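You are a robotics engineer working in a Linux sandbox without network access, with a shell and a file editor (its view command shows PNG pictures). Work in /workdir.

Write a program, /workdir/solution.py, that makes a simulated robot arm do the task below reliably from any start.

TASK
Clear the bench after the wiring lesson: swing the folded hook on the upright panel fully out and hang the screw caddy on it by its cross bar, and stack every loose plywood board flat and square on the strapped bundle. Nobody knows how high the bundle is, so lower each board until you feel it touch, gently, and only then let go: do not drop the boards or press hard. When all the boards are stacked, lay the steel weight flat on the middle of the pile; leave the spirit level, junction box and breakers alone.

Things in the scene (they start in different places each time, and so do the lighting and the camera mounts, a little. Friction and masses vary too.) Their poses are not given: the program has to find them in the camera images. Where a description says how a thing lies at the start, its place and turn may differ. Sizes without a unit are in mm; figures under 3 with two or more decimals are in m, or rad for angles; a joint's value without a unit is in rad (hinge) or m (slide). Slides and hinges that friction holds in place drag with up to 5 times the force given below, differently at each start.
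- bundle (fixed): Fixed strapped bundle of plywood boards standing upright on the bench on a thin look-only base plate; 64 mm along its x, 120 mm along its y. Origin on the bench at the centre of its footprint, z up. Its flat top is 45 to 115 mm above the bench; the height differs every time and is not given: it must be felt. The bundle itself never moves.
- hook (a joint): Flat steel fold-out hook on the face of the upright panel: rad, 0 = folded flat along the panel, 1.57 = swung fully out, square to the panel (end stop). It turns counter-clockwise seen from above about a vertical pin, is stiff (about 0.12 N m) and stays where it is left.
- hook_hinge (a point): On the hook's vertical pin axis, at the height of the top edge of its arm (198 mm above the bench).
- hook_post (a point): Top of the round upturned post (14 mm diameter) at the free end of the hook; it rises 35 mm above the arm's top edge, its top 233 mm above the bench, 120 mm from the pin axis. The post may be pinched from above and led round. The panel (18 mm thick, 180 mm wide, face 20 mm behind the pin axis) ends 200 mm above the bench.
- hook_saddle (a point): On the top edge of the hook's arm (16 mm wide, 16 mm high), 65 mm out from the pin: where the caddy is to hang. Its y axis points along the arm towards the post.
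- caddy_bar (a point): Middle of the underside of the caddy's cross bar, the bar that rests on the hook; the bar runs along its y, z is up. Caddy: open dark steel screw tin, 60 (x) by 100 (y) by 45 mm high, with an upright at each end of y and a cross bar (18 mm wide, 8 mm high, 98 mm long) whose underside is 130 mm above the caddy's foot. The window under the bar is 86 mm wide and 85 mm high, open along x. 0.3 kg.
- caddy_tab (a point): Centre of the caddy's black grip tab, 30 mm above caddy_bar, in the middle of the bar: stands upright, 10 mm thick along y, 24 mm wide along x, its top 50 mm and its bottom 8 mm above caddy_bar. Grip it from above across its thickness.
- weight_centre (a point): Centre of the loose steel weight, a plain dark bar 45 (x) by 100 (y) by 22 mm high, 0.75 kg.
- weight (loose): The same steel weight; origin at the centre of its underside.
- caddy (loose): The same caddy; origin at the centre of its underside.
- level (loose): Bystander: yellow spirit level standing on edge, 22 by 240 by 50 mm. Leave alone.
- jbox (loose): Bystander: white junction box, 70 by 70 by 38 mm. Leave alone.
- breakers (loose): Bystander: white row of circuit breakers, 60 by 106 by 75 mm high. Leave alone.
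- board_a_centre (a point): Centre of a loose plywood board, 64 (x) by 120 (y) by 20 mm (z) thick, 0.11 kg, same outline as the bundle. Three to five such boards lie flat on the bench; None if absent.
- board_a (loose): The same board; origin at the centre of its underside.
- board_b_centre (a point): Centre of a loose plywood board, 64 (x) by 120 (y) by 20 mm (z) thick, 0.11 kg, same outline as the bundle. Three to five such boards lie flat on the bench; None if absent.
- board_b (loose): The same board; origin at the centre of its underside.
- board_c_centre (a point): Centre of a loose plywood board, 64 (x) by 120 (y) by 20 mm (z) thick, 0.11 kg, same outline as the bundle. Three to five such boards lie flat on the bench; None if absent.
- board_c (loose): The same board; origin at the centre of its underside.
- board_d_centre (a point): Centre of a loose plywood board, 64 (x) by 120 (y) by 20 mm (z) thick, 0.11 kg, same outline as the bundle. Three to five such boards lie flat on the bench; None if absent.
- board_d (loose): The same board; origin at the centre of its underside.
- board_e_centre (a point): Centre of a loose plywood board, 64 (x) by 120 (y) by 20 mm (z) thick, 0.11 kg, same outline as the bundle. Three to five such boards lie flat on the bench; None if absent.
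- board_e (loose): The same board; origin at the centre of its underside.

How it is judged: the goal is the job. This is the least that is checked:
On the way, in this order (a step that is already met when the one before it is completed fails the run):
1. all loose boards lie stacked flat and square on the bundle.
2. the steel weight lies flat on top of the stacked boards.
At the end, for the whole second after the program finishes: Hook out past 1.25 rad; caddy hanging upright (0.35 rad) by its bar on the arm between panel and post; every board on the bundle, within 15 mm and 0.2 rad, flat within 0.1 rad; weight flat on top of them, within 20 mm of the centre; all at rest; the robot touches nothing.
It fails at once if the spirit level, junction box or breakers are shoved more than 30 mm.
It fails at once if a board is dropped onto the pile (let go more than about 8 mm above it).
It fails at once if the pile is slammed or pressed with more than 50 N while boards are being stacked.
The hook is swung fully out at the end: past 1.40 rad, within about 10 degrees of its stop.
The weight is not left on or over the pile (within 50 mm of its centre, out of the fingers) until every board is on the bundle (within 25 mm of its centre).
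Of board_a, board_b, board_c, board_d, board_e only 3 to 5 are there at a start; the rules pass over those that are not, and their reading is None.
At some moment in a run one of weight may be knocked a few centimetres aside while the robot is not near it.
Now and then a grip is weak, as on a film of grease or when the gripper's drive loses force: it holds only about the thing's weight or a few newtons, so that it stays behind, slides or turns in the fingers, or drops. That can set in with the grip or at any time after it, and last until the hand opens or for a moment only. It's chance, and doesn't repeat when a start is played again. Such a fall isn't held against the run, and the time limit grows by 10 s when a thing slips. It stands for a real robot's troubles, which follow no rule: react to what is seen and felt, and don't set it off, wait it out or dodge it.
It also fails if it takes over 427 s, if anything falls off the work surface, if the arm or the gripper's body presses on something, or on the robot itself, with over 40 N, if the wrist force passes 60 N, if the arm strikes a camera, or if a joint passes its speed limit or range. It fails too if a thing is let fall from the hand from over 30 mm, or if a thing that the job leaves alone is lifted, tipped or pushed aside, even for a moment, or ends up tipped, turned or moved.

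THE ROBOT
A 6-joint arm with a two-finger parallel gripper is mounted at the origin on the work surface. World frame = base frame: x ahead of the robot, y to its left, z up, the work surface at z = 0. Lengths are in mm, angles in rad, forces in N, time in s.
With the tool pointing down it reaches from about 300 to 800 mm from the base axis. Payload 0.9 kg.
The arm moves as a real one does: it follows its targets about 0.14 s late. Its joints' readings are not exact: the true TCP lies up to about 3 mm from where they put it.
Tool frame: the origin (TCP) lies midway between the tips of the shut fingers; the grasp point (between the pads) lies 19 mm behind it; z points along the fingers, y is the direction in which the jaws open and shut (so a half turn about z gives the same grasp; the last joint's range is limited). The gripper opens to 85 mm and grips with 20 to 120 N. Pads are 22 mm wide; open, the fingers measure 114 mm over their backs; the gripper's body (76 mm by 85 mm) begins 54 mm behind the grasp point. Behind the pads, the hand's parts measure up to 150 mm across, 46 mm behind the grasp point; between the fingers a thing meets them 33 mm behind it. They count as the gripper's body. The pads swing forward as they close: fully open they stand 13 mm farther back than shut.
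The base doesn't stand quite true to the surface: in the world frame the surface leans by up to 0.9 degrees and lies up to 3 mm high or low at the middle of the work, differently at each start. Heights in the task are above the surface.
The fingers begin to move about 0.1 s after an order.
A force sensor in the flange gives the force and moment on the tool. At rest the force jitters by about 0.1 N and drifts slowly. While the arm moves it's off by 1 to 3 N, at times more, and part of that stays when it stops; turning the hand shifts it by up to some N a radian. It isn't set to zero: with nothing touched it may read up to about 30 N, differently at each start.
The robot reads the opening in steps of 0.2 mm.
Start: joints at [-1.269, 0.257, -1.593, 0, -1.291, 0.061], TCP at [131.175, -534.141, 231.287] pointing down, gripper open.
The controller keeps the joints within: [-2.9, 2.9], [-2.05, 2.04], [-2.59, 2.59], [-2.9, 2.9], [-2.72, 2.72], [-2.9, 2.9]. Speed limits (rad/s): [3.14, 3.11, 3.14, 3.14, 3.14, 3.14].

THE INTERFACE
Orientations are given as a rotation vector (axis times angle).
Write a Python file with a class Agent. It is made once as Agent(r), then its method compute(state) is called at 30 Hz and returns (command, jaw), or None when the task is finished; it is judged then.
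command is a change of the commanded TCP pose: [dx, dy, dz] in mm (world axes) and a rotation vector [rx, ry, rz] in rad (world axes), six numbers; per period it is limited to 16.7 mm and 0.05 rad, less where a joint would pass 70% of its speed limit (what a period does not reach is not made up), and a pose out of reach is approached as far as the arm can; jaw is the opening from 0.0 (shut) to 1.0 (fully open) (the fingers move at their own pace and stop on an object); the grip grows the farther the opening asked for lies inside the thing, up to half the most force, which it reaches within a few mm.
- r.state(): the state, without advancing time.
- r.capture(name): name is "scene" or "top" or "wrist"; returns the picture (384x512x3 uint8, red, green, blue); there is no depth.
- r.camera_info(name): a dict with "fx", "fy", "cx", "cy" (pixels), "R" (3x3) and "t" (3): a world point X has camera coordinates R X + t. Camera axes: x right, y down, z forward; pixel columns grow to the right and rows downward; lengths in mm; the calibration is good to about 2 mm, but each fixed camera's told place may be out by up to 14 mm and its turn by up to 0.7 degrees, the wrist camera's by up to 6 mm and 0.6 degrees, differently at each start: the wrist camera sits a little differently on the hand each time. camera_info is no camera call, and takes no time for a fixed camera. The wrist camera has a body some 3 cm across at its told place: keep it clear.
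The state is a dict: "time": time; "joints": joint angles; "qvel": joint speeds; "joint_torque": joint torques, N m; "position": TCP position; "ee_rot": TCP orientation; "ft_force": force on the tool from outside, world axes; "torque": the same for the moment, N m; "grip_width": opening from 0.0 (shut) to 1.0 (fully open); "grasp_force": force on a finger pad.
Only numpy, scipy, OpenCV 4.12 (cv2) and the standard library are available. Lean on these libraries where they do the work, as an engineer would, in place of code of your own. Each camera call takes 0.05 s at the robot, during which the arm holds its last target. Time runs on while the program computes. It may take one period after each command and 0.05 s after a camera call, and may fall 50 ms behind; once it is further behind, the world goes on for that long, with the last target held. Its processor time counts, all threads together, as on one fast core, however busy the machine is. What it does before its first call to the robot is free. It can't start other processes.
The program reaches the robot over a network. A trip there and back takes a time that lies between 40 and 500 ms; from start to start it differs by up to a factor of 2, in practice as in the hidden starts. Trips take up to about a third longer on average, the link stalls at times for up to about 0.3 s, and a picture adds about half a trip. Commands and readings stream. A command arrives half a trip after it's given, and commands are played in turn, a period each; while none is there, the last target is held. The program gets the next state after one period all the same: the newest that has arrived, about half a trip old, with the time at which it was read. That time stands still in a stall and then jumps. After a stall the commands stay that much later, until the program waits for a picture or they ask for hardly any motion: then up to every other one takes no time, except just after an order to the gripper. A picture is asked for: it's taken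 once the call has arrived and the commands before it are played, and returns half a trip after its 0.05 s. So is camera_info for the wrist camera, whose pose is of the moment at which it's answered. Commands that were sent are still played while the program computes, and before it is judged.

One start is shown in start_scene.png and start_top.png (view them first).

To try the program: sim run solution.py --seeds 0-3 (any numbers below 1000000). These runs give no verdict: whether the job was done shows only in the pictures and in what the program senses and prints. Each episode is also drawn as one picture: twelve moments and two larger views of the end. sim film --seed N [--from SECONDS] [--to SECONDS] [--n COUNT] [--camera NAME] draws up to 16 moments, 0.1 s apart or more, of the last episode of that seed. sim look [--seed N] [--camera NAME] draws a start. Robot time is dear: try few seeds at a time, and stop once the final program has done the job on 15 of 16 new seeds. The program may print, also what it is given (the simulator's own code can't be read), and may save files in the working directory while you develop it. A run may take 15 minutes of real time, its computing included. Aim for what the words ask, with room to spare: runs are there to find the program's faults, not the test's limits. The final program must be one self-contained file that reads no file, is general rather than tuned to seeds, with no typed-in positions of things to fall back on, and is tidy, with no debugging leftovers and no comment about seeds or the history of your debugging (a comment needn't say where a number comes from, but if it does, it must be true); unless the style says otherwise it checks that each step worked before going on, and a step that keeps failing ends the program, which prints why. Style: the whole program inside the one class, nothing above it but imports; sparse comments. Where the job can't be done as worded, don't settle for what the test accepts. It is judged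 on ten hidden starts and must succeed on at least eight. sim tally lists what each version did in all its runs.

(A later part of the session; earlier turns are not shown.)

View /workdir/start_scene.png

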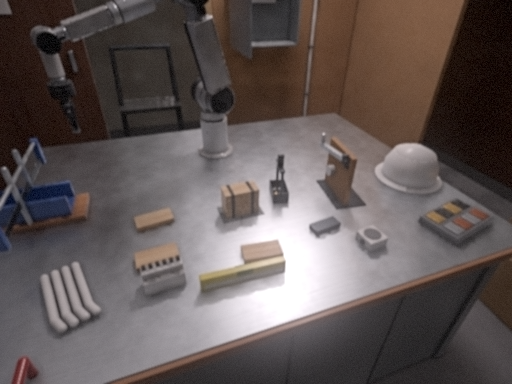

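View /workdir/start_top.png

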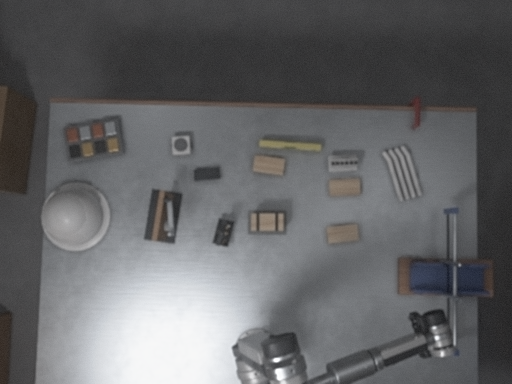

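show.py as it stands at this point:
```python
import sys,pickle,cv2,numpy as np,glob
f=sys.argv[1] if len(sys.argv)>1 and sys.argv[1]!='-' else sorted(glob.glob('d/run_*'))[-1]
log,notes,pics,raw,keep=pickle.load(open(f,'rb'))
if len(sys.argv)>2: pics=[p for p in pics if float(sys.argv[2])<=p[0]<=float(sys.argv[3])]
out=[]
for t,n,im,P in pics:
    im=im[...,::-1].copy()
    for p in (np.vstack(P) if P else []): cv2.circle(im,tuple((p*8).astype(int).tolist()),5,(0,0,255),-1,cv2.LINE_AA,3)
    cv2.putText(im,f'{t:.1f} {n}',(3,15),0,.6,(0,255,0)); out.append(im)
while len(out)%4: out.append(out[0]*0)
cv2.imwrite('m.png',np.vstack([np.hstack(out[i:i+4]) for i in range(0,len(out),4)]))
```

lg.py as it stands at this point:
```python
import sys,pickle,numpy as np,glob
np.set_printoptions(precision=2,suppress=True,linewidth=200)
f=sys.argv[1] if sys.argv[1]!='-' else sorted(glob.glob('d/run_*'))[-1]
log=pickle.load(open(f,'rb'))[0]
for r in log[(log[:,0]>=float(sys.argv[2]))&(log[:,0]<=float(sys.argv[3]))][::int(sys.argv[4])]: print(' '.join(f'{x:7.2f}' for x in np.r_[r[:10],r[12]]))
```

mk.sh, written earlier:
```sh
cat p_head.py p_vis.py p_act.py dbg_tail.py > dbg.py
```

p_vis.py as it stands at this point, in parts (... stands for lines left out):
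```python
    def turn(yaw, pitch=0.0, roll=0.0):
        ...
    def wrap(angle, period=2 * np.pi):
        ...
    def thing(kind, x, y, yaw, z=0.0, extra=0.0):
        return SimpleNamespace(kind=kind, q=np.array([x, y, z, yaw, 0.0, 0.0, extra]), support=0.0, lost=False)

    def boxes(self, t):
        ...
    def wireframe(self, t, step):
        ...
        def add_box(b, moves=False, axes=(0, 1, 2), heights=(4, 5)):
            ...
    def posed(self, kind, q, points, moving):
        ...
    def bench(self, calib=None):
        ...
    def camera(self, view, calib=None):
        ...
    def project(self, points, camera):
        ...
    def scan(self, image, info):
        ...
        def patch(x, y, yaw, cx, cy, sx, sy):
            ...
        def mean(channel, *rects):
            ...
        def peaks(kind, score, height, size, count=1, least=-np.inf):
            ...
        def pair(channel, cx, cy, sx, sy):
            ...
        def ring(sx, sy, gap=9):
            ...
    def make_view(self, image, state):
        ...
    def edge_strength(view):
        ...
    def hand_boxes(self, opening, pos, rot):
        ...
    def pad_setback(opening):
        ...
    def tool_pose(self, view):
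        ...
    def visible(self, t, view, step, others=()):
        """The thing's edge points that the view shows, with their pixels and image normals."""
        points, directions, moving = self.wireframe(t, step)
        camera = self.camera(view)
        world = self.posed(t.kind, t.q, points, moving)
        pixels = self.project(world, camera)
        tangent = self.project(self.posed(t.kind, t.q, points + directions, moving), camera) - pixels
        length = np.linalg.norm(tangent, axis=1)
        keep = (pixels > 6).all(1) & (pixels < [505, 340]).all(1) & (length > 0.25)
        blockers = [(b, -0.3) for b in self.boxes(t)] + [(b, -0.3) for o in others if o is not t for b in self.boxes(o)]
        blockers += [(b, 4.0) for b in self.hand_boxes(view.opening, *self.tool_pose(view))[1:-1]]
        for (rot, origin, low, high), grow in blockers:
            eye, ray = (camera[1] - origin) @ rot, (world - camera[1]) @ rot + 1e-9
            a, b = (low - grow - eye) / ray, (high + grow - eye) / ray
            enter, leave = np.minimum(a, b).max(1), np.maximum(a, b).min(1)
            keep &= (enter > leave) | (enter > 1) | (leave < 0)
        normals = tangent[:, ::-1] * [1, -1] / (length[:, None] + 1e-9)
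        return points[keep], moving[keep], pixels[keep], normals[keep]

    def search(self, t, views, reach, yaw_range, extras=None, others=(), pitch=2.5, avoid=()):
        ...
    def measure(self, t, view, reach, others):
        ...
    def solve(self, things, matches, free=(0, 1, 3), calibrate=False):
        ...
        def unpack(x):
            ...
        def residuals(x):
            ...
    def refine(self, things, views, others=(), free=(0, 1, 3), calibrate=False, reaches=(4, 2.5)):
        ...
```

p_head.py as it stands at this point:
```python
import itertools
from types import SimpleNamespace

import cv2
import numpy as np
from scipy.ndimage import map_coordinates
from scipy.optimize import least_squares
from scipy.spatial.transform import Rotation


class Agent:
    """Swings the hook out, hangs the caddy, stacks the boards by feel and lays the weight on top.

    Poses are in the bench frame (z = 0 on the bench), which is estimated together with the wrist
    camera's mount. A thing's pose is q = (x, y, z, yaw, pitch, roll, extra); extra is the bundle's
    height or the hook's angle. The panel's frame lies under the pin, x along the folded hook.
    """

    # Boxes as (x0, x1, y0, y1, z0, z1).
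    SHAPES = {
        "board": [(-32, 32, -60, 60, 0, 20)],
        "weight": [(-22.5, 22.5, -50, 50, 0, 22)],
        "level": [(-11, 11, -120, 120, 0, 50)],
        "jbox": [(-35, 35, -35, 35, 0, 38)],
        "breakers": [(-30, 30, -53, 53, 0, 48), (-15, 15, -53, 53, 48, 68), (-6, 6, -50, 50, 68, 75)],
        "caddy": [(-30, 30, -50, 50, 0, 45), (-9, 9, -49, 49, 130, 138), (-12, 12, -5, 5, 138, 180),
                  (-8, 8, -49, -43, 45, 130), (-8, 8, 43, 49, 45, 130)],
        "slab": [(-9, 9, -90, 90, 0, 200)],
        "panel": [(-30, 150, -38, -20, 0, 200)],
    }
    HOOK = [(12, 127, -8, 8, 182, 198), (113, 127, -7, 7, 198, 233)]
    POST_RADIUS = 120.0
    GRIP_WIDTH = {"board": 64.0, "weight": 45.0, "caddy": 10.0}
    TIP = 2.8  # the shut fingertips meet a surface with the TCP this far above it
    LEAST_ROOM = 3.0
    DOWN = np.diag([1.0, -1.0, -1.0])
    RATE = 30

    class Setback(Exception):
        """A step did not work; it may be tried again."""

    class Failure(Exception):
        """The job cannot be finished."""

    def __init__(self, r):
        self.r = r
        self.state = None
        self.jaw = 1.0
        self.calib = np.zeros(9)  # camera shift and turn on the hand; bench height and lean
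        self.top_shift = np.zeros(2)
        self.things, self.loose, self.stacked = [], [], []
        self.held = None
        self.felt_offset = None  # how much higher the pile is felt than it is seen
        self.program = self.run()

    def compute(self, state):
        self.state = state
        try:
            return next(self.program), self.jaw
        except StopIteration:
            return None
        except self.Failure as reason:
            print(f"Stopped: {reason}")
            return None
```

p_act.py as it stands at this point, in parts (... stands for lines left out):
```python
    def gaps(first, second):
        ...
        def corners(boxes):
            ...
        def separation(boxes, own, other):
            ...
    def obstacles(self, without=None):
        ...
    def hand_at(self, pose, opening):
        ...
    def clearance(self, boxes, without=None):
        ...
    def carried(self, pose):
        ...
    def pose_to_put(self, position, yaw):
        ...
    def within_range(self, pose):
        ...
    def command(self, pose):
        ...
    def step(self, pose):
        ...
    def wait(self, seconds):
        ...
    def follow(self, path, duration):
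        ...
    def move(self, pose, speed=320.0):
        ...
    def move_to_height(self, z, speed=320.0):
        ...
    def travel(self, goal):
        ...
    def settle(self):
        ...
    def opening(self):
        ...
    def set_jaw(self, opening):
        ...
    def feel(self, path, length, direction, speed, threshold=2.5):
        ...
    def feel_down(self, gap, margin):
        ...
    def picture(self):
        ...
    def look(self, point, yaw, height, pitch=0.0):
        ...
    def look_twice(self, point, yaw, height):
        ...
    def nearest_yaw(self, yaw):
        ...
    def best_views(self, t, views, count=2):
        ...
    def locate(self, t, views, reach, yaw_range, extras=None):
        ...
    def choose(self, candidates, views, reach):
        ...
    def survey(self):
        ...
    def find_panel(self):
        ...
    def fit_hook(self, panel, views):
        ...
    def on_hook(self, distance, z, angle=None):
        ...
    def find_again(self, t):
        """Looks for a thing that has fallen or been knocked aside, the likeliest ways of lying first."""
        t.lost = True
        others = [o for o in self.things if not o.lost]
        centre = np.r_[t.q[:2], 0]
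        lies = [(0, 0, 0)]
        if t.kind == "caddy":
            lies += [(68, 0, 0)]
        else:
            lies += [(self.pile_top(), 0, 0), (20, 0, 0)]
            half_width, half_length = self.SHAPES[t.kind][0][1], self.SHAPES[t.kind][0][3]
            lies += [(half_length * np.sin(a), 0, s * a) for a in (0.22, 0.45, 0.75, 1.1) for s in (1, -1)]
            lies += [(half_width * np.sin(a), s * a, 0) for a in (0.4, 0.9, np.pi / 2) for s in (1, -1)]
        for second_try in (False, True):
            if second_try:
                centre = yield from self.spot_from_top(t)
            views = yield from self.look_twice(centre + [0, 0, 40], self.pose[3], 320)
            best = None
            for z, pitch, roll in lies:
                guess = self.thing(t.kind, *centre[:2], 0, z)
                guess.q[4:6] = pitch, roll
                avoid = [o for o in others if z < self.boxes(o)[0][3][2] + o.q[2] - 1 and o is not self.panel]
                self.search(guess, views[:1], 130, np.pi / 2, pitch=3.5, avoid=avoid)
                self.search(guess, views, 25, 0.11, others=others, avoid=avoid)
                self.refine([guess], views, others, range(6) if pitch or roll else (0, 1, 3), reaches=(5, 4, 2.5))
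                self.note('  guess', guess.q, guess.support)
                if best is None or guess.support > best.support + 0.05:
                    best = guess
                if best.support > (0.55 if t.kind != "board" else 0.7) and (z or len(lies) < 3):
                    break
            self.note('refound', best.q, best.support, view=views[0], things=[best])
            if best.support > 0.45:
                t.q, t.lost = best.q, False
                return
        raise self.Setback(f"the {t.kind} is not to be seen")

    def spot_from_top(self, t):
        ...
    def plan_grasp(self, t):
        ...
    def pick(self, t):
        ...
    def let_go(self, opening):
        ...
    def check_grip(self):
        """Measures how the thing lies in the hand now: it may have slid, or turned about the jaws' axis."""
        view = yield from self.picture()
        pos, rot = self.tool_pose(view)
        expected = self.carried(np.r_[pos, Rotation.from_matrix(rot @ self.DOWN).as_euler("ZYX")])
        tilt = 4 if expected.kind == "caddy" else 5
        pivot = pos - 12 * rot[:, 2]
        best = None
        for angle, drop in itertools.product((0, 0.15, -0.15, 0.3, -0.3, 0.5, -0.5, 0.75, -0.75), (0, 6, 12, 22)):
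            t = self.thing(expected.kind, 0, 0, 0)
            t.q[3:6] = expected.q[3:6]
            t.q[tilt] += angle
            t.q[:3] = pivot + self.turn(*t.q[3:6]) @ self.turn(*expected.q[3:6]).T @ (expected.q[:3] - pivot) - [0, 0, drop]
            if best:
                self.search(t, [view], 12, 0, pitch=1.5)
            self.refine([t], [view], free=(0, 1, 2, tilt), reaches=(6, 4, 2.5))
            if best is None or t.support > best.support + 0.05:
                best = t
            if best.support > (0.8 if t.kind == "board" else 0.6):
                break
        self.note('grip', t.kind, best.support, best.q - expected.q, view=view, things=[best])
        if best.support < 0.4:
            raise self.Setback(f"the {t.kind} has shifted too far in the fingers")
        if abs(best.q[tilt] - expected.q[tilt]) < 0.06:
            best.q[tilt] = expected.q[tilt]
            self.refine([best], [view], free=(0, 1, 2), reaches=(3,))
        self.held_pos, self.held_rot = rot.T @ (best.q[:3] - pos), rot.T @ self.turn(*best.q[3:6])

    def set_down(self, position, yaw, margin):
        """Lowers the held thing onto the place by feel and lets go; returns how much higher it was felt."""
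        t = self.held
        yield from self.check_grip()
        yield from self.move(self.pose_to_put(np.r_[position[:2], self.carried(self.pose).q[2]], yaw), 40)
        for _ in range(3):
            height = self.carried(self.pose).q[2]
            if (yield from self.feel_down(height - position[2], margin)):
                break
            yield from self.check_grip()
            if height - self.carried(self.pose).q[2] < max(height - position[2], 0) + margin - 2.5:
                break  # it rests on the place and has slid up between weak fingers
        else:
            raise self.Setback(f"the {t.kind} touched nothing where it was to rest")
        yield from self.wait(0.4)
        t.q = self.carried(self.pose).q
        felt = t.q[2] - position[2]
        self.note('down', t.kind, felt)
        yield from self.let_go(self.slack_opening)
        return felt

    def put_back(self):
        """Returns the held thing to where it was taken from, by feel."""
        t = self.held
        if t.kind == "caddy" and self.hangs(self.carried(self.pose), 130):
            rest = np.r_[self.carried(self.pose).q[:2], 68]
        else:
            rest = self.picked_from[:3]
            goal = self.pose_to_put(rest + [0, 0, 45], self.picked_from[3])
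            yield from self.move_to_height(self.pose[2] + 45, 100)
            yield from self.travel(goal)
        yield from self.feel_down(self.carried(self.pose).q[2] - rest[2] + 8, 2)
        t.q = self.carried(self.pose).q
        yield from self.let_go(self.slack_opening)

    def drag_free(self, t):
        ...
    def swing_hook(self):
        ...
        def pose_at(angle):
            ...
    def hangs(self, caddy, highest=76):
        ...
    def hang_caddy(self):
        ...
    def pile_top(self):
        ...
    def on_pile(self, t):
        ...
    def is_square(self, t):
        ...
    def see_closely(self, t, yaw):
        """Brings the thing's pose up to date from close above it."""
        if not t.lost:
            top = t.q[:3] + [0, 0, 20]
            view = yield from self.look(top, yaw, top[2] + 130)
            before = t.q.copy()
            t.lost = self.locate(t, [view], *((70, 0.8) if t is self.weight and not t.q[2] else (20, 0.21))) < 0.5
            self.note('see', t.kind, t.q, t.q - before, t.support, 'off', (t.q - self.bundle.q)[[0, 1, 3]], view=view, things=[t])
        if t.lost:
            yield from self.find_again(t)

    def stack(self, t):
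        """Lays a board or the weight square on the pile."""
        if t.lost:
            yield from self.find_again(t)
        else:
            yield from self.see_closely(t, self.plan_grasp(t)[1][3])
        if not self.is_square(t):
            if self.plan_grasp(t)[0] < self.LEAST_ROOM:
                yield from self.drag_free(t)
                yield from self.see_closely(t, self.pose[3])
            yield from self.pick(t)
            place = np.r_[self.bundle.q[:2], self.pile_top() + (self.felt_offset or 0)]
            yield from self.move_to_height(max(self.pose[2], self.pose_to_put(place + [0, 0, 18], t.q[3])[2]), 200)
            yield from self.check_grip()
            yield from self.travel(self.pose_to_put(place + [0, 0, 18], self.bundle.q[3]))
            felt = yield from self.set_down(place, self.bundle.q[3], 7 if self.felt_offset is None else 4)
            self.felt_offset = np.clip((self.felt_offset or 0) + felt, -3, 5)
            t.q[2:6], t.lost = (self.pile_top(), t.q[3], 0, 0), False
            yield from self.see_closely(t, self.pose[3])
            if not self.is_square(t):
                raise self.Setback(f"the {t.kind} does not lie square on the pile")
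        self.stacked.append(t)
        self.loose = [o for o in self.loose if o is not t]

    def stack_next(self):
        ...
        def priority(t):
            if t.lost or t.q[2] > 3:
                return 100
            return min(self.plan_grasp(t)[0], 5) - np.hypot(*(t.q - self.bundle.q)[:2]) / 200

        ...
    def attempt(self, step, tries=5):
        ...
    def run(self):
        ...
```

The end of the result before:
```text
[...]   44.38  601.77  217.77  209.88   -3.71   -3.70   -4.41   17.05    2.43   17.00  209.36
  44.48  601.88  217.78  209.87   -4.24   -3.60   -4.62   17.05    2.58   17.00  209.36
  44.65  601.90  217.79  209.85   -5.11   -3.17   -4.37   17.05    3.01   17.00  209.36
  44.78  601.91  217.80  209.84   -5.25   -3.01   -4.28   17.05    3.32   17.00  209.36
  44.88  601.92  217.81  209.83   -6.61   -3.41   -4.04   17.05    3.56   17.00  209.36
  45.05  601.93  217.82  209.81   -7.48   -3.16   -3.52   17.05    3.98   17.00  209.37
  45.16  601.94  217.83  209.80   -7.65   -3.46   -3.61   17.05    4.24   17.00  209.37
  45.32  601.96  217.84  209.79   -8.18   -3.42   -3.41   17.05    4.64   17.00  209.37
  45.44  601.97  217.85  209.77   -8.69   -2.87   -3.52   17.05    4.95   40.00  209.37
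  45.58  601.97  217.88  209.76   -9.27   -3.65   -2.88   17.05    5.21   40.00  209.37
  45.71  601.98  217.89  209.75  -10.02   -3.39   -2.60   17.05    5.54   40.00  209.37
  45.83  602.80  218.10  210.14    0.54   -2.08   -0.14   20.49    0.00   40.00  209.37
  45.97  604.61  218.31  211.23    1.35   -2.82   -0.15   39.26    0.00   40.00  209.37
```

```bash
cd /workdir; cat > ed.py <<'E'
class F:
    def __init__(s,n): s.n=n; s.s=open(n).read()
    def rep(s,a,b):
        assert a in s.s,a
        s.s=s.s.replace(a,b); open(s.n,'w').write(s.s)
    def cut(s,a,b,new):
        i=s.s.index(a); j=s.s.index(b,i) if b else len(s.s); s.s=s.s[:i]+new+s.s[j:]; open(s.n,'w').write(s.s)
h,v,a=F('p_head.py'),F('p_vis.py'),F('p_act.py')
E
python3 - <<'E'
from ed import *
v.rep("support=0.0, lost=False)","support=0.0, lost=False,\n                               outline_only=False)")
v.rep("""        for (rot, origin, low, high), grow in blockers:
""","""        for i, ((rot, origin, low, high), grow) in enumerate(blockers):
""")
v.rep("            keep &= (enter > leave) | (enter > 1) | (leave < 0)\n","            keep &= (enter > leave) | (leave < 0) | (enter > 1) & (i > 0 or not t.outline_only)\n")
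h.rep("        self.felt_offset = None  # how much higher the pile is felt than it is seen\n","        self.felt = []  # how much higher the pile was felt than seen, each time\n")
a.cut("        best = None\n        for angle, drop","        self.held_pos, self.held_rot = rot.T @ (best",'''        best = None
        for angle, drop in [(None, 0), *itertools.product((0, 0.15, -0.15, 0.3, -0.3, 0.5, -0.5, 0.75, -0.75), (0, 6, 12, 22))]:
            t = self.thing(expected.kind, 0, 0, 0)
            t.outline_only = t.kind != "caddy"
            t.q[3:6] = expected.q[3:6]
            t.q[tilt] += angle or 0
            t.q[:3] = pivot + self.turn(*t.q[3:6]) @ self.turn(*expected.q[3:6]).T @ (expected.q[:3] - pivot) - [0, 0, drop]
            if best:
                self.search(t, [view], 15, 0, pitch=1.5)
            self.refine([t], [view], free=(0, 1, 2, tilt) if best else (0, 1, 2), reaches=(5, 3, 2.5))
            if best is None or t.support > best.support + 0.1:
                best = t
            if best.support > (0.6 if t.kind == "caddy" else 0.8):
                break
        self.note('grip', t.kind, best.support, best.q - expected.q, view=view, things=[best])
        if best.support < 0.4:
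            raise self.Setback(f"the {t.kind} has shifted too far in the fingers")
''')
a.cut("        t = self.held\n        yield from self.check_grip()\n        yield from self.move(self.pose_to_put(np.r_","        yield from self.wait(0.4)\n        t.q",'''        t, touches = self.held, 0

        def gap():
            return self.carried(self.pose).q[2] - position[2]

        yield from self.check_grip()
        for _ in range(4):
            yield from self.move(self.pose_to_put(position + [0, 0, gap()], yaw), 40)
            touched = yield from self.feel_down(gap(), margin)
            touches += touched
            if touched and (gap() < 4 or touches > 1):
                break
            # Too early a touch or none: it may have shifted between the fingers.
            self.note('unsure', touched, gap())
            before = gap()
            if touched:
                yield from self.move_to_height(self.pose[2] + 4, 40)
            yield from self.check_grip()
            if not touched and gap() > before + 2.5:
                break  # it rests on the place and has slid up between weak fingers
        else:
            raise self.Setback(f"the {t.kind} touched nothing where it was to rest")
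''')
a.rep("            place = np.r_[self.bundle.q[:2], self.pile_top() + (self.felt_offset or 0)]\n","            offset = np.clip(np.median(self.felt), -8, 4) if self.felt else 0.0\n            place = np.r_[self.bundle.q[:2], self.pile_top() + offset]\n")
a.rep("""            felt = yield from self.set_down(place, self.bundle.q[3], 7 if self.felt_offset is None else 4)
            self.felt_offset = np.clip((self.felt_offset or 0) + felt, -3, 5)
""","""            self.felt.append(offset + (yield from self.set_down(place, self.bundle.q[3], 4 if self.felt else 6)))
""")
a.rep("""        if t.lost:
            yield from self.find_again(t)
        else:
            yield from self.see_closely(t, self.plan_grasp(t)[1][3])
""","""        if t.lost:
            yield from self.find_again(t)
            if self.stacked and not self.on_pile(t) and np.hypot(*(t.q - self.bundle.q)[:2]) < 160:
                self.loose.append(self.stacked.pop())  # the fall may have shifted the top board: check it again
                return
        else:
            yield from self.see_closely(t, self.plan_grasp(t)[1][3])
""")
a.rep("""            if t.lost or t.q[2] > 3:
                return 100
""","""            if t.lost or t.q[2] > 3:
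                return 100 + t.q[2] + 1000 * t.lost
""")
a.rep("""            top = t.q[:3] + [0, 0, 20]
""","""            top, flat = t.q[:3] + [0, 0, 20], not t.q[4:6].any()
""")
a.rep("top, flat = t.q[:3] + [0, 0, 20], not t.q[4:6].any()","top = t.q[:3] + [0, 0, 20]")
E
sh mk.sh; sim run dbg.py --seeds 27; python3 show.py
```

```text
seed 27: ran (251.73 s, 9.33 s of it while the program computed)
  peaks (forces smoothed over 0.04 s; joint_speed as a share of its limit): {'wrist_N': 26.85, 'joint_speed': 0.61}
  printed:
    [25.2] survey [ 0.71 -3.73  2.51 -0.05 -0.32 -0.13 -1.45  0.47 -0.54] [516.61  20.45   0.     3.05   0.     0.   110.95] bundle:0.90 board:0.81 board:0.75 board:0.92 board:0.84 weight:0.74 caddy:0.65 level:0.64 breakers:0.45 jbox:0.91
    [33.5] sides 0.946 [np.float64(0.75), np.float64(0.15)]
    [46.8] stop True 1.591
    [52.3] hook [551.13 371.19   0.     3.08   0.     0.     1.58] 0.7
    [57.5] caddy [405.67 125.53   0.     1.7    0.     0.     0.  ] 0.712
    [63.3] light 9.47 44.281 56.834 30.0
    66 s: the caddy slipped out of the fingers
    [70.0]   guess [539.33 184.98   0.     1.52   0.     0.     0.  ] 0.732
    [70.0] refound [539.33 184.98   0.     1.52   0.     0.     0.  ] 0.732
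    [76.1] light 9.47 44.615 21.447 30.0
    [78.5] grip caddy 0.848 [ 0.1  -0.31 -0.54  0.    0.    0.    0.  ]
    [81.4] grip caddy 0.768 [0.1  0.11 0.98 0.   0.   0.   0.  ]
    [83.3] grip caddy 0.676 [-0.02  0.01  0.57  0.    0.    0.    0.  ]
    [92.7] down caddy 0.735
    [95.8] hung [0.34 0.05 0.  ] 0.821
    [100.2] see board [ 454.63 -136.58    0.     -0.05    0.      0.      0.  ] [-0.15 -0.57  0.   -0.    0.    0.    0.  ] 0.979 off [ -61.98 -157.03   -3.1 ]
    [105.5] light 63.021 30.769 16.934 84.0
    [107.6] grip board 1.0 [ 0.53 -0.39 -2.24  0.    0.    0.    0.  ]
    [110.3] grip board 0.875 [-0.34  0.21 -0.13  0.    0.    0.    0.  ]
    [123.5] down board -3.051
    [126.8] see board [517.32  20.8  110.95  -0.09   0.     0.     0.  ] [0.71 0.35 0.   0.   0.   0.   0.  ] 0.968 off [ 0.71  0.35 -3.14]
    [129.9] see board [ 437.5  -289.73    0.      0.07    0.      0.      0.  ] [-0.44 -1.    0.   -0.    0.    0.    0.  ] 0.989 off [ -79.11 -310.18   -2.98]
    [135.2] light 63.021 30.677 58.004 84.0
    [137.4] grip board 1.0 [ 0.53 -0.06 -1.95  0.    0.    0.    0.  ]
    [140.7] grip board 0.812 [-0.12  0.22  0.6   0.    0.    0.    0.  ]
    [146.4] down board 3.865
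    [149.5] see board [517.09  20.67 130.95  -0.09   0.     0.     0.  ] [0.48 0.22 0.   0.01 0.   0.   0.  ] 0.968 off [ 0.48  0.22 -3.14]
    [152.9] see board [ 601.87 -293.64    0.      0.05    0.      0.      0.  ] [-0.8  -0.99  0.   -0.    0.    0.    0.  ] 1.0 off [  85.27 -314.09   -3.  ]
    [158.6] light 63.021 30.995 5.285 84.0
    [160.8] grip board 0.977 [ 0.59 -0.24 -0.82  0.    0.    0.    0.  ]
    [163.9] grip board 0.864 [-0.22  0.27 -0.06  0.    0.    0.    0.  ]
    [173.5] down board -0.495
    [176.6] see board [517.17  20.32 150.95  -0.09   0.     0.     0.  ] [ 0.57 -0.13  0.   -0.    0.    0.    0.  ] 0.958 off [ 0.57 -0.13 -3.14]
    [179.4] see board [607.15  22.97   0.     0.18   0.     0.     0.  ] [-0.4   0.07  0.    0.    0.    0.    0.  ] 0.989 off [90.54  2.52 -2.87]
    [179.4] drag [607.15  22.97  22.8    0.18   0.     0.  ] [ 12.94 -15.25   0.  ]
    [194.8] see board [618.82  10.84   0.     0.19   0.     0.     0.  ] [-1.26  3.12  0.    0.01  0.    0.    0.  ] 1.0 off [102.22  -9.61  -2.86]
    [202.4] light 63.021 31.08 9.002 73.0
    [204.8] grip board 0.8 [-0.13  8.99 -7.19  0.    0.    0.39  0.  ]
    [208.5] grip board 0.907 [-1.15 -0.02 -2.09  0.    0.    0.    0.  ]
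    [212.0] unsure True 10.305
    [213.5] grip board 0.829 [-0.39 -0.47  6.23  0.    0.    0.    0.  ]
    [217.6] down board 17.386
    [220.6] see board [516.69  18.42 170.95  -0.09   0.     0.     0.  ] [ 0.08 -2.02  0.    0.    0.    0.    0.  ] 0.905 off [ 0.08 -2.02 -3.14]
    [223.8] see weight [705.31  79.06   0.     2.95   0.     0.     0.  ] [-0.34  0.18  0.   -0.    0.    0.    0.  ] 0.865 off [188.7   58.61  -0.1 ]
    [229.0] light 44.081 32.811 34.496 65.0
    [231.6] grip weight 0.979 [-0.06  1.55 -2.23  0.    0.    0.    0.  ]
    [234.3] grip weight 0.938 [-0.1  -0.06  0.08  0.    0.    0.    0.  ]
    [246.5] down weight -3.263
    [249.6] see weight [517.25  19.24 190.95   3.05   0.     0.     0.  ] [ 0.65 -1.21  0.    0.    0.    0.    0.  ] 0.797 off [ 0.65 -1.21  0.  ]
    Done: hook out, caddy hung, 4 boards and the weight stacked.
    d/run_1799225240.pk
seed 27 drawn, picture: /workdir/pics/film_8_27.png
1 run
```

```bash
cd /workdir; python3 show.py - 105 222;  python3 lg.py - 183 193 8; echo; python3 lg.py - 201 205 4; echo; python3 lg.py - 209 219 6;echo; python3 lg.py - 143 147 4
```

View /workdir/m.png

```text
 183.03  605.29   21.99  136.21   -4.98    2.69    2.85    0.00    0.00    0.00   74.81
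 183.28  606.86   22.09  122.08   -5.44    3.79    2.05    0.00    0.00    0.00   52.42
 183.56  606.11   22.37   80.12   -3.91    3.89    2.50    0.00    0.00    0.00   50.90
 183.82  606.07   22.46   54.67   -6.79    3.84    1.75    0.00    0.00    0.00   40.38
 184.09  607.07   22.57   52.08   -5.31    3.99    3.18    0.00    0.00    0.00   29.08
 184.34  606.71   22.57   42.85   -4.35    3.37    2.80    0.00    0.00    0.00   27.07
 184.60  606.58   22.61   31.06   -5.09    3.10    2.62    0.00    0.00    0.00   27.07
 184.89  606.76   22.64   27.34   -5.44    3.86    3.46    0.00    0.00    0.00   27.07
 185.17  606.80   22.65   27.34   -5.21    4.09    3.06    0.00    0.00    0.00   26.85
 185.43  606.80   22.65   27.34   -5.42    4.12    3.13    0.00    0.00    0.00   26.52
 185.68  606.93   22.66   27.34   -5.56    3.77    3.01    0.00    0.00    0.00   26.30
 185.95  606.89   22.66   26.89   -4.79    3.76    2.85    0.00    0.00    0.00   25.97
 186.22  606.64   22.64   26.43   -4.93    3.49    3.36    0.00    0.00    0.00   25.64
 186.49  606.71   22.64   26.18   -4.70    3.65    3.32    0.00    0.00    0.00   25.42
 186.76  606.77   22.65   25.91   -4.53    4.03    3.36    0.00    0.00    0.00   25.09
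 187.03  606.82   22.65   25.66   -3.97    4.27    3.34    0.00    0.00    0.00   24.76
 187.29  606.87   22.65   25.40   -4.96    4.00    3.57    0.00    0.00    0.00   24.54
 187.56  606.93   22.66   25.15   -4.68    3.86    3.40    0.00    0.00    0.00   24.21
 187.82  606.69   22.63   24.69   -4.42    3.83    3.03    0.00    0.00    0.00   23.88
 188.07  606.74   22.64   24.46   -4.63    4.05    2.76    0.00    0.00    0.00   23.66
 188.37  606.79   22.64   24.21   -4.76    4.02    4.09    0.00    0.50    0.00   23.33
 188.62  606.80   22.64   24.17   -6.09    3.77    7.11    0.00    2.01    0.00   23.33
 188.88  606.82   22.64   24.15   -7.04    3.63   10.52    0.00    3.45    0.00   23.33
 189.16  606.82   22.64   24.14   -7.32    3.54   11.31    0.00    3.93    0.00   23.31
 189.42  606.82   22.64   24.14   -7.39    3.42   11.22    0.00    3.93    0.00   23.24
 189.69  606.82   22.64   24.10   -8.31    3.43   17.41    0.00    6.90    0.00   23.19
 189.97  607.76   22.61   24.09   -9.79    3.43   20.07    0.00    8.73    0.00   23.22
 190.22  609.60   22.17   24.11   -8.33    5.61   19.27    0.00    8.39    0.00   23.25
 190.48  611.33   20.84   24.13   -8.46    5.85   18.52    0.00    7.85    0.00   23.27
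 190.76  612.84   19.21   24.13   -8.08    6.94   17.49    0.00    7.64    0.00   23.27
 191.03  614.23   17.59   24.13   -7.38    6.60   16.93    0.00    7.56    0.00   23.27
 191.26  615.44   16.16   24.13   -7.91    6.97   17.66    0.00    7.53    0.00   23.28
 191.57  617.05   14.29   24.13   -7.85    6.22   17.77    0.00    7.52    0.00   23.28
 191.82  618.35   12.76   24.14   -7.45    6.89   17.39    0.00    7.49    0.00   23.28
 192.07  619.67   11.20   24.13   -7.52    7.17   17.25    0.00    7.56    0.00   29.93
 192.37  619.95   10.87   24.13   -7.59    6.76   16.59    0.00    7.39    0.00   44.92
 192.62  617.79   10.29   24.40   -4.77    4.89    2.00    0.00    0.00    0.00   53.28
 192.90  618.72    7.83   42.08   -5.36    4.79    1.89    0.00    0.00   85.00   77.57

 201.03  626.14  -28.60    1.95   -2.77   -1.49    2.42   73.01    0.00   67.00    1.66
 201.17  626.14  -28.60    1.95   -2.74   -1.30    2.73   73.01    0.00   67.00    1.66
 201.22  626.14  -28.59    1.95   -2.81   -1.29    2.43   73.01    0.00   67.00    1.66
 201.43  626.14  -28.60    1.95   -3.09   -1.29    2.69   67.33    0.00   67.00    1.66
 201.56  626.14  -28.60    1.95   -2.72   -1.19    2.57   66.98    0.00   67.00    1.66
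 201.67  626.14  -28.60    1.95   -2.75   -1.09    2.65   66.98    0.00   62.50    1.66
 201.82  626.14  -28.60    1.95   -3.07   -1.27    2.56   66.98    0.00   62.50    1.66
 201.97  626.14  -28.60    1.95   -2.61   -1.22    2.64   66.98    0.00   62.50    1.66
 202.09  626.14  -28.60    1.95   -2.72   -1.29    2.61   66.98    0.00   62.50    1.66
 202.22  626.35  -28.59    2.15   -3.13   -0.19   15.24   63.02   31.07   62.50    1.66
 202.37  626.35  -28.60    2.15   -3.11   -0.57   15.54   63.02   31.08   56.00    2.00
 202.50  626.35  -28.60    2.15   -3.18   -0.66   15.40   63.02   31.08   56.00    8.26
 202.63  626.35  -28.60    2.15   -2.91   -0.64   15.26   63.02   31.08   56.00   17.14
 202.75  626.35  -28.60    2.15   -3.05   -0.49   15.62   63.02   31.08   56.00   21.66
 202.91  626.48  -28.61    2.41   -1.59   -1.30   14.61   62.33   62.13   56.00   26.83
 203.03  624.75  -28.58    4.27   -3.01   -1.36    0.40   62.33   65.50   56.00   40.79
 203.18  623.71  -28.56   13.56   -4.06   -1.16    1.71   62.33   65.50   56.00   61.18
 203.28  624.21  -28.54   19.14   -3.55   -1.74    1.45   62.33   65.50   56.00   85.67
 203.43  624.65  -28.52   24.16   -3.88   -1.13    1.16   62.33   65.50   56.00  111.92
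 203.57  624.80  -28.48   36.93   -2.70   -0.90    0.58   62.33   65.50   56.00  137.58
 203.70  625.33  -28.42   55.39   -3.02   -0.93    1.44   62.33   65.50   56.00  160.32
 203.83  625.52  -28.35   79.29   -2.41   -2.12    0.40   62.33   65.50   56.00  177.79
 203.97  625.40  -28.27  105.18   -3.10   -0.79    1.10   62.33   65.50   56.00  187.64
 204.09  625.26  -28.21  129.59   -3.66   -1.19    3.66   62.33   65.50   56.00  188.99
 204.21  625.12  -28.16  150.77   -2.70   -0.81    0.68   62.33   65.50   56.00  188.99
 204.34  624.96  -28.11  170.87   -3.24   -1.42   -0.06   62.33   65.50   56.00  188.99
 204.50  624.74  -28.14  185.47   -3.04   -1.63    1.47   62.33   65.50   56.00  188.99
 204.63  624.44  -28.85  188.73   -3.27   -1.52    1.70   62.33   65.50   56.00  188.99
 204.77  624.16  -29.59  188.86   -2.96   -1.34    1.13   62.33   65.50   56.00  189.31

 209.16  509.16  -22.51  213.31   -3.88   -3.09    2.59   62.33   65.53   56.00  213.06
 209.38  509.16  -22.50  213.30   -3.99   -3.02    2.80   62.33   65.53   56.00  213.07
 209.58  509.16  -22.51  213.29   -4.03   -3.10    2.57   62.33   65.53   56.00  213.07
 209.78  509.05  -22.53  212.31   -3.70   -2.14    2.55   62.33   65.53   56.00  213.07
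 209.98  509.01  -22.54  211.97   -4.02   -2.74    3.12   62.33   65.53   56.00  213.07
 210.17  509.85  -22.34  212.71   -4.29   -2.90    2.36   62.33   65.53   56.00  212.95
 210.38  510.24  -22.25  213.06   -4.49   -3.00    2.49   62.33   65.53   56.00  212.25
 210.58  510.35  -22.22  213.16   -4.22   -2.29    2.13   62.33   65.53   56.00  211.55
 210.78  510.37  -22.22  213.18   -4.27   -2.75    2.13   62.33   65.53   56.00  210.85
 210.98  510.49  -22.30  213.11   -3.70   -2.73    1.75   62.33   65.53   56.00  210.15
 211.18  511.02  -22.11  212.47   -3.26   -2.72    2.68   62.33   65.53   56.00  209.45
 211.38  511.46  -21.95  212.04   -3.29   -2.75    3.11   62.33   65.53   56.00  208.75
 211.55  510.85  -22.08  210.88   -3.21   -2.85    2.74   62.33   65.53   56.00  208.05
 211.79  510.54  -22.20  209.77   -3.12   -2.05    3.34   62.33   65.53   56.00  207.35
 211.98  510.56  -22.37  209.34   -3.46   -2.99    5.27   62.33   65.72   56.00  207.47
 212.18  510.63  -22.46  208.79   -3.97   -4.01    7.99   62.33   65.95   56.00  211.47
 212.39  510.61  -22.73  208.18   -4.86   -4.91    9.62   62.33   66.21   56.00  211.47
 212.58  510.61  -22.78  208.08   -5.07   -4.81   10.37   62.33   66.27   56.00  211.47
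 212.79  510.45  -22.82  208.13   -1.37   -3.35    9.21   62.33   66.28   56.00  211.47
 212.98  510.41  -22.84  208.34   -2.08   -1.60    7.92   62.33   66.23   56.00  211.47
 213.19  509.82  -23.11  209.24   -3.04   -2.64    5.78   62.33   65.98   56.00  211.47
 213.38  509.59  -22.90  210.20   -3.56   -2.67    2.45   62.33   65.61   56.00  211.47
 214.20  511.04  -22.21  213.40   -2.97   -2.67    2.89   62.33   65.59   56.00  211.47
 214.42  511.03  -22.21  213.39   -3.02   -2.39    2.95   62.33   65.59   56.00  211.47
 214.59  511.04  -22.21  213.40   -3.04   -2.50    2.94   62.33   65.59   56.00  211.47
 214.80  511.47  -22.12  213.93   -3.06   -2.41    2.37   62.33   65.58   56.00  211.47
 215.02  511.51  -21.95  213.97   -2.99   -2.94    2.27   62.33   65.58   56.00  211.47
 215.20  511.48  -21.49  213.91   -3.15   -3.13    2.64   62.33   65.58   56.00  211.47
 215.42  511.48  -21.37  213.91   -3.08   -3.28    2.77   62.33   65.58   56.00  211.47
 215.61  511.48  -21.36  213.91   -2.76   -3.21    2.67   62.33   65.58   56.00  211.47
 215.81  511.48  -21.36  213.81   -2.89   -3.19    2.81   62.33   65.58   56.00  211.47
 216.02  511.24  -21.41  211.77   -3.60   -2.59    2.84   62.33   65.58   56.00  211.47
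 216.21  511.23  -21.42  211.68   -3.47   -2.55    3.20   62.33   65.58   56.00  210.77
 216.42  511.02  -21.46  211.49   -3.60   -2.47    2.92   62.33   65.58   56.00  210.07
 216.61  510.53  -21.86  210.95   -4.02   -2.55    2.61   62.33   65.58   56.00  209.37
 216.82  510.64  -21.91  210.06   -3.57   -3.08    2.73   62.33   65.57   56.00  208.67
 216.99  510.78  -21.98  209.68   -3.65   -2.86    4.24   62.33   65.57   56.00  207.97
 217.21  510.91  -22.09  209.16   -4.27   -3.27    6.60   62.33   65.83   56.00  208.32
 217.40  511.04  -22.10  208.63   -4.14   -4.40    9.22   62.33   66.02   56.00  208.32
 217.60  511.07  -22.27  208.22   -4.76   -4.74   11.01   62.33   66.22   73.00  208.32
 217.78  511.07  -22.27  208.23   -4.85   -4.44   11.12   62.33   66.23   73.00  208.32
 218.01  511.07  -22.27  208.23   -4.87   -4.35   11.27   62.33   66.23   73.00  208.32
 218.21  510.96  -22.22  207.52   -4.01   -3.21    3.82   73.01    0.00   73.00  208.32
 218.41  510.96  -22.22  207.49   -3.81   -3.18    3.90   73.01    0.00   73.00  210.65
 218.61  510.93  -22.17  207.46   -3.71   -2.91    3.52   73.01    0.00   73.00  225.30
 218.82  510.83  -21.97  207.34   -3.72   -2.84    3.94   73.01    0.00   73.00  244.38

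 143.01  515.05   19.28  145.98   -9.82    2.15    2.66   61.99   71.14   56.00  143.50
 143.14  514.90   19.26  145.41   -9.86    1.94    2.47   61.99   71.14   56.00  143.03
 143.28  514.81   19.25  144.85   -9.79    2.62    2.18   61.99   71.14   56.00  142.56
 143.42  514.78   19.25  144.35   -9.79    3.14    2.69   61.99   71.14   56.00  142.10
 143.55  514.76   19.24  143.86   -9.42    2.46    2.31   61.99   71.14   56.00  141.63
 143.65  514.76   19.24  143.51   -9.54    2.60    2.81   61.99   71.14   56.00  141.17
 143.79  514.76   19.24  143.01   -9.55    2.63    2.78   61.99   71.14   56.00  140.70
 143.93  514.76   19.24  142.54   -9.50    2.20    2.51   61.99   71.14   56.00  140.23
 144.04  514.76   19.24  142.13   -9.85    1.79    2.60   61.99   71.14   56.00  139.77
 144.18  514.77   19.24  141.63   -9.08    2.31    2.51   61.99   71.14   56.00  139.30
 144.34  514.77   19.24  141.08   -9.36    2.31    2.44   61.99   71.14   56.00  138.83
 144.47  514.78   19.24  140.61   -8.79    2.19    2.23   61.99   71.14   56.00  138.37
 144.60  514.78   19.24  140.17   -8.91    2.95    2.26   61.99   71.14   56.00  137.90
 144.74  514.79   19.24  139.68   -9.02    3.10    2.32   61.99   71.14   56.00  137.43
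 144.87  514.79   19.24  139.24   -9.03    3.28    1.77   61.99   71.14   56.00  136.97
 145.02  514.79   19.23  138.72   -9.22    3.46    2.25   61.99   71.14   56.00  136.50
 145.13  514.80   19.23  138.31   -9.68    2.89    1.60   61.99   71.14   56.00  136.03
 145.28  514.81   19.04  137.78   -9.27    2.14    1.80   61.99   71.14   56.00  135.57
 145.40  514.82   19.01  137.38   -9.35    2.69    2.16   61.99   71.14   56.00  135.10
 145.54  514.82   19.01  136.88   -9.18    2.86    1.86   61.99   71.14   56.00  134.63
 145.68  514.82   19.01  136.38   -9.26    3.25    1.92   61.99   71.14   56.00  134.17
 145.81  514.87   19.01  136.03   -9.36    2.64    3.18   61.99   71.39   56.00  134.06
 145.93  514.98   19.01  135.78   -9.66    2.35    4.61   61.99   71.56   56.00  134.13
 146.08  515.09   19.01  135.57  -11.21    2.06    9.13   61.99   72.06   56.00  134.13
 146.18  515.11   19.01  135.55  -12.33    1.95   11.53   61.99   72.35   56.00  134.13
 146.33  515.12   19.01  135.54  -13.28    1.78   12.83   61.99   72.51   56.00  134.13
 146.47  515.12   19.01  135.53  -13.09    1.82   13.43   61.99   72.54   84.00  134.13
 146.58  515.12   19.01  135.53  -13.18    1.77   13.15   61.99   72.54   84.00  134.13
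 146.71  515.12   19.01  135.54  -13.10    1.95   13.18   61.99   72.54   84.00  134.13
 146.86  515.15   19.03  135.48   -8.22    2.98    5.53   62.50   49.58   84.00  134.13
```

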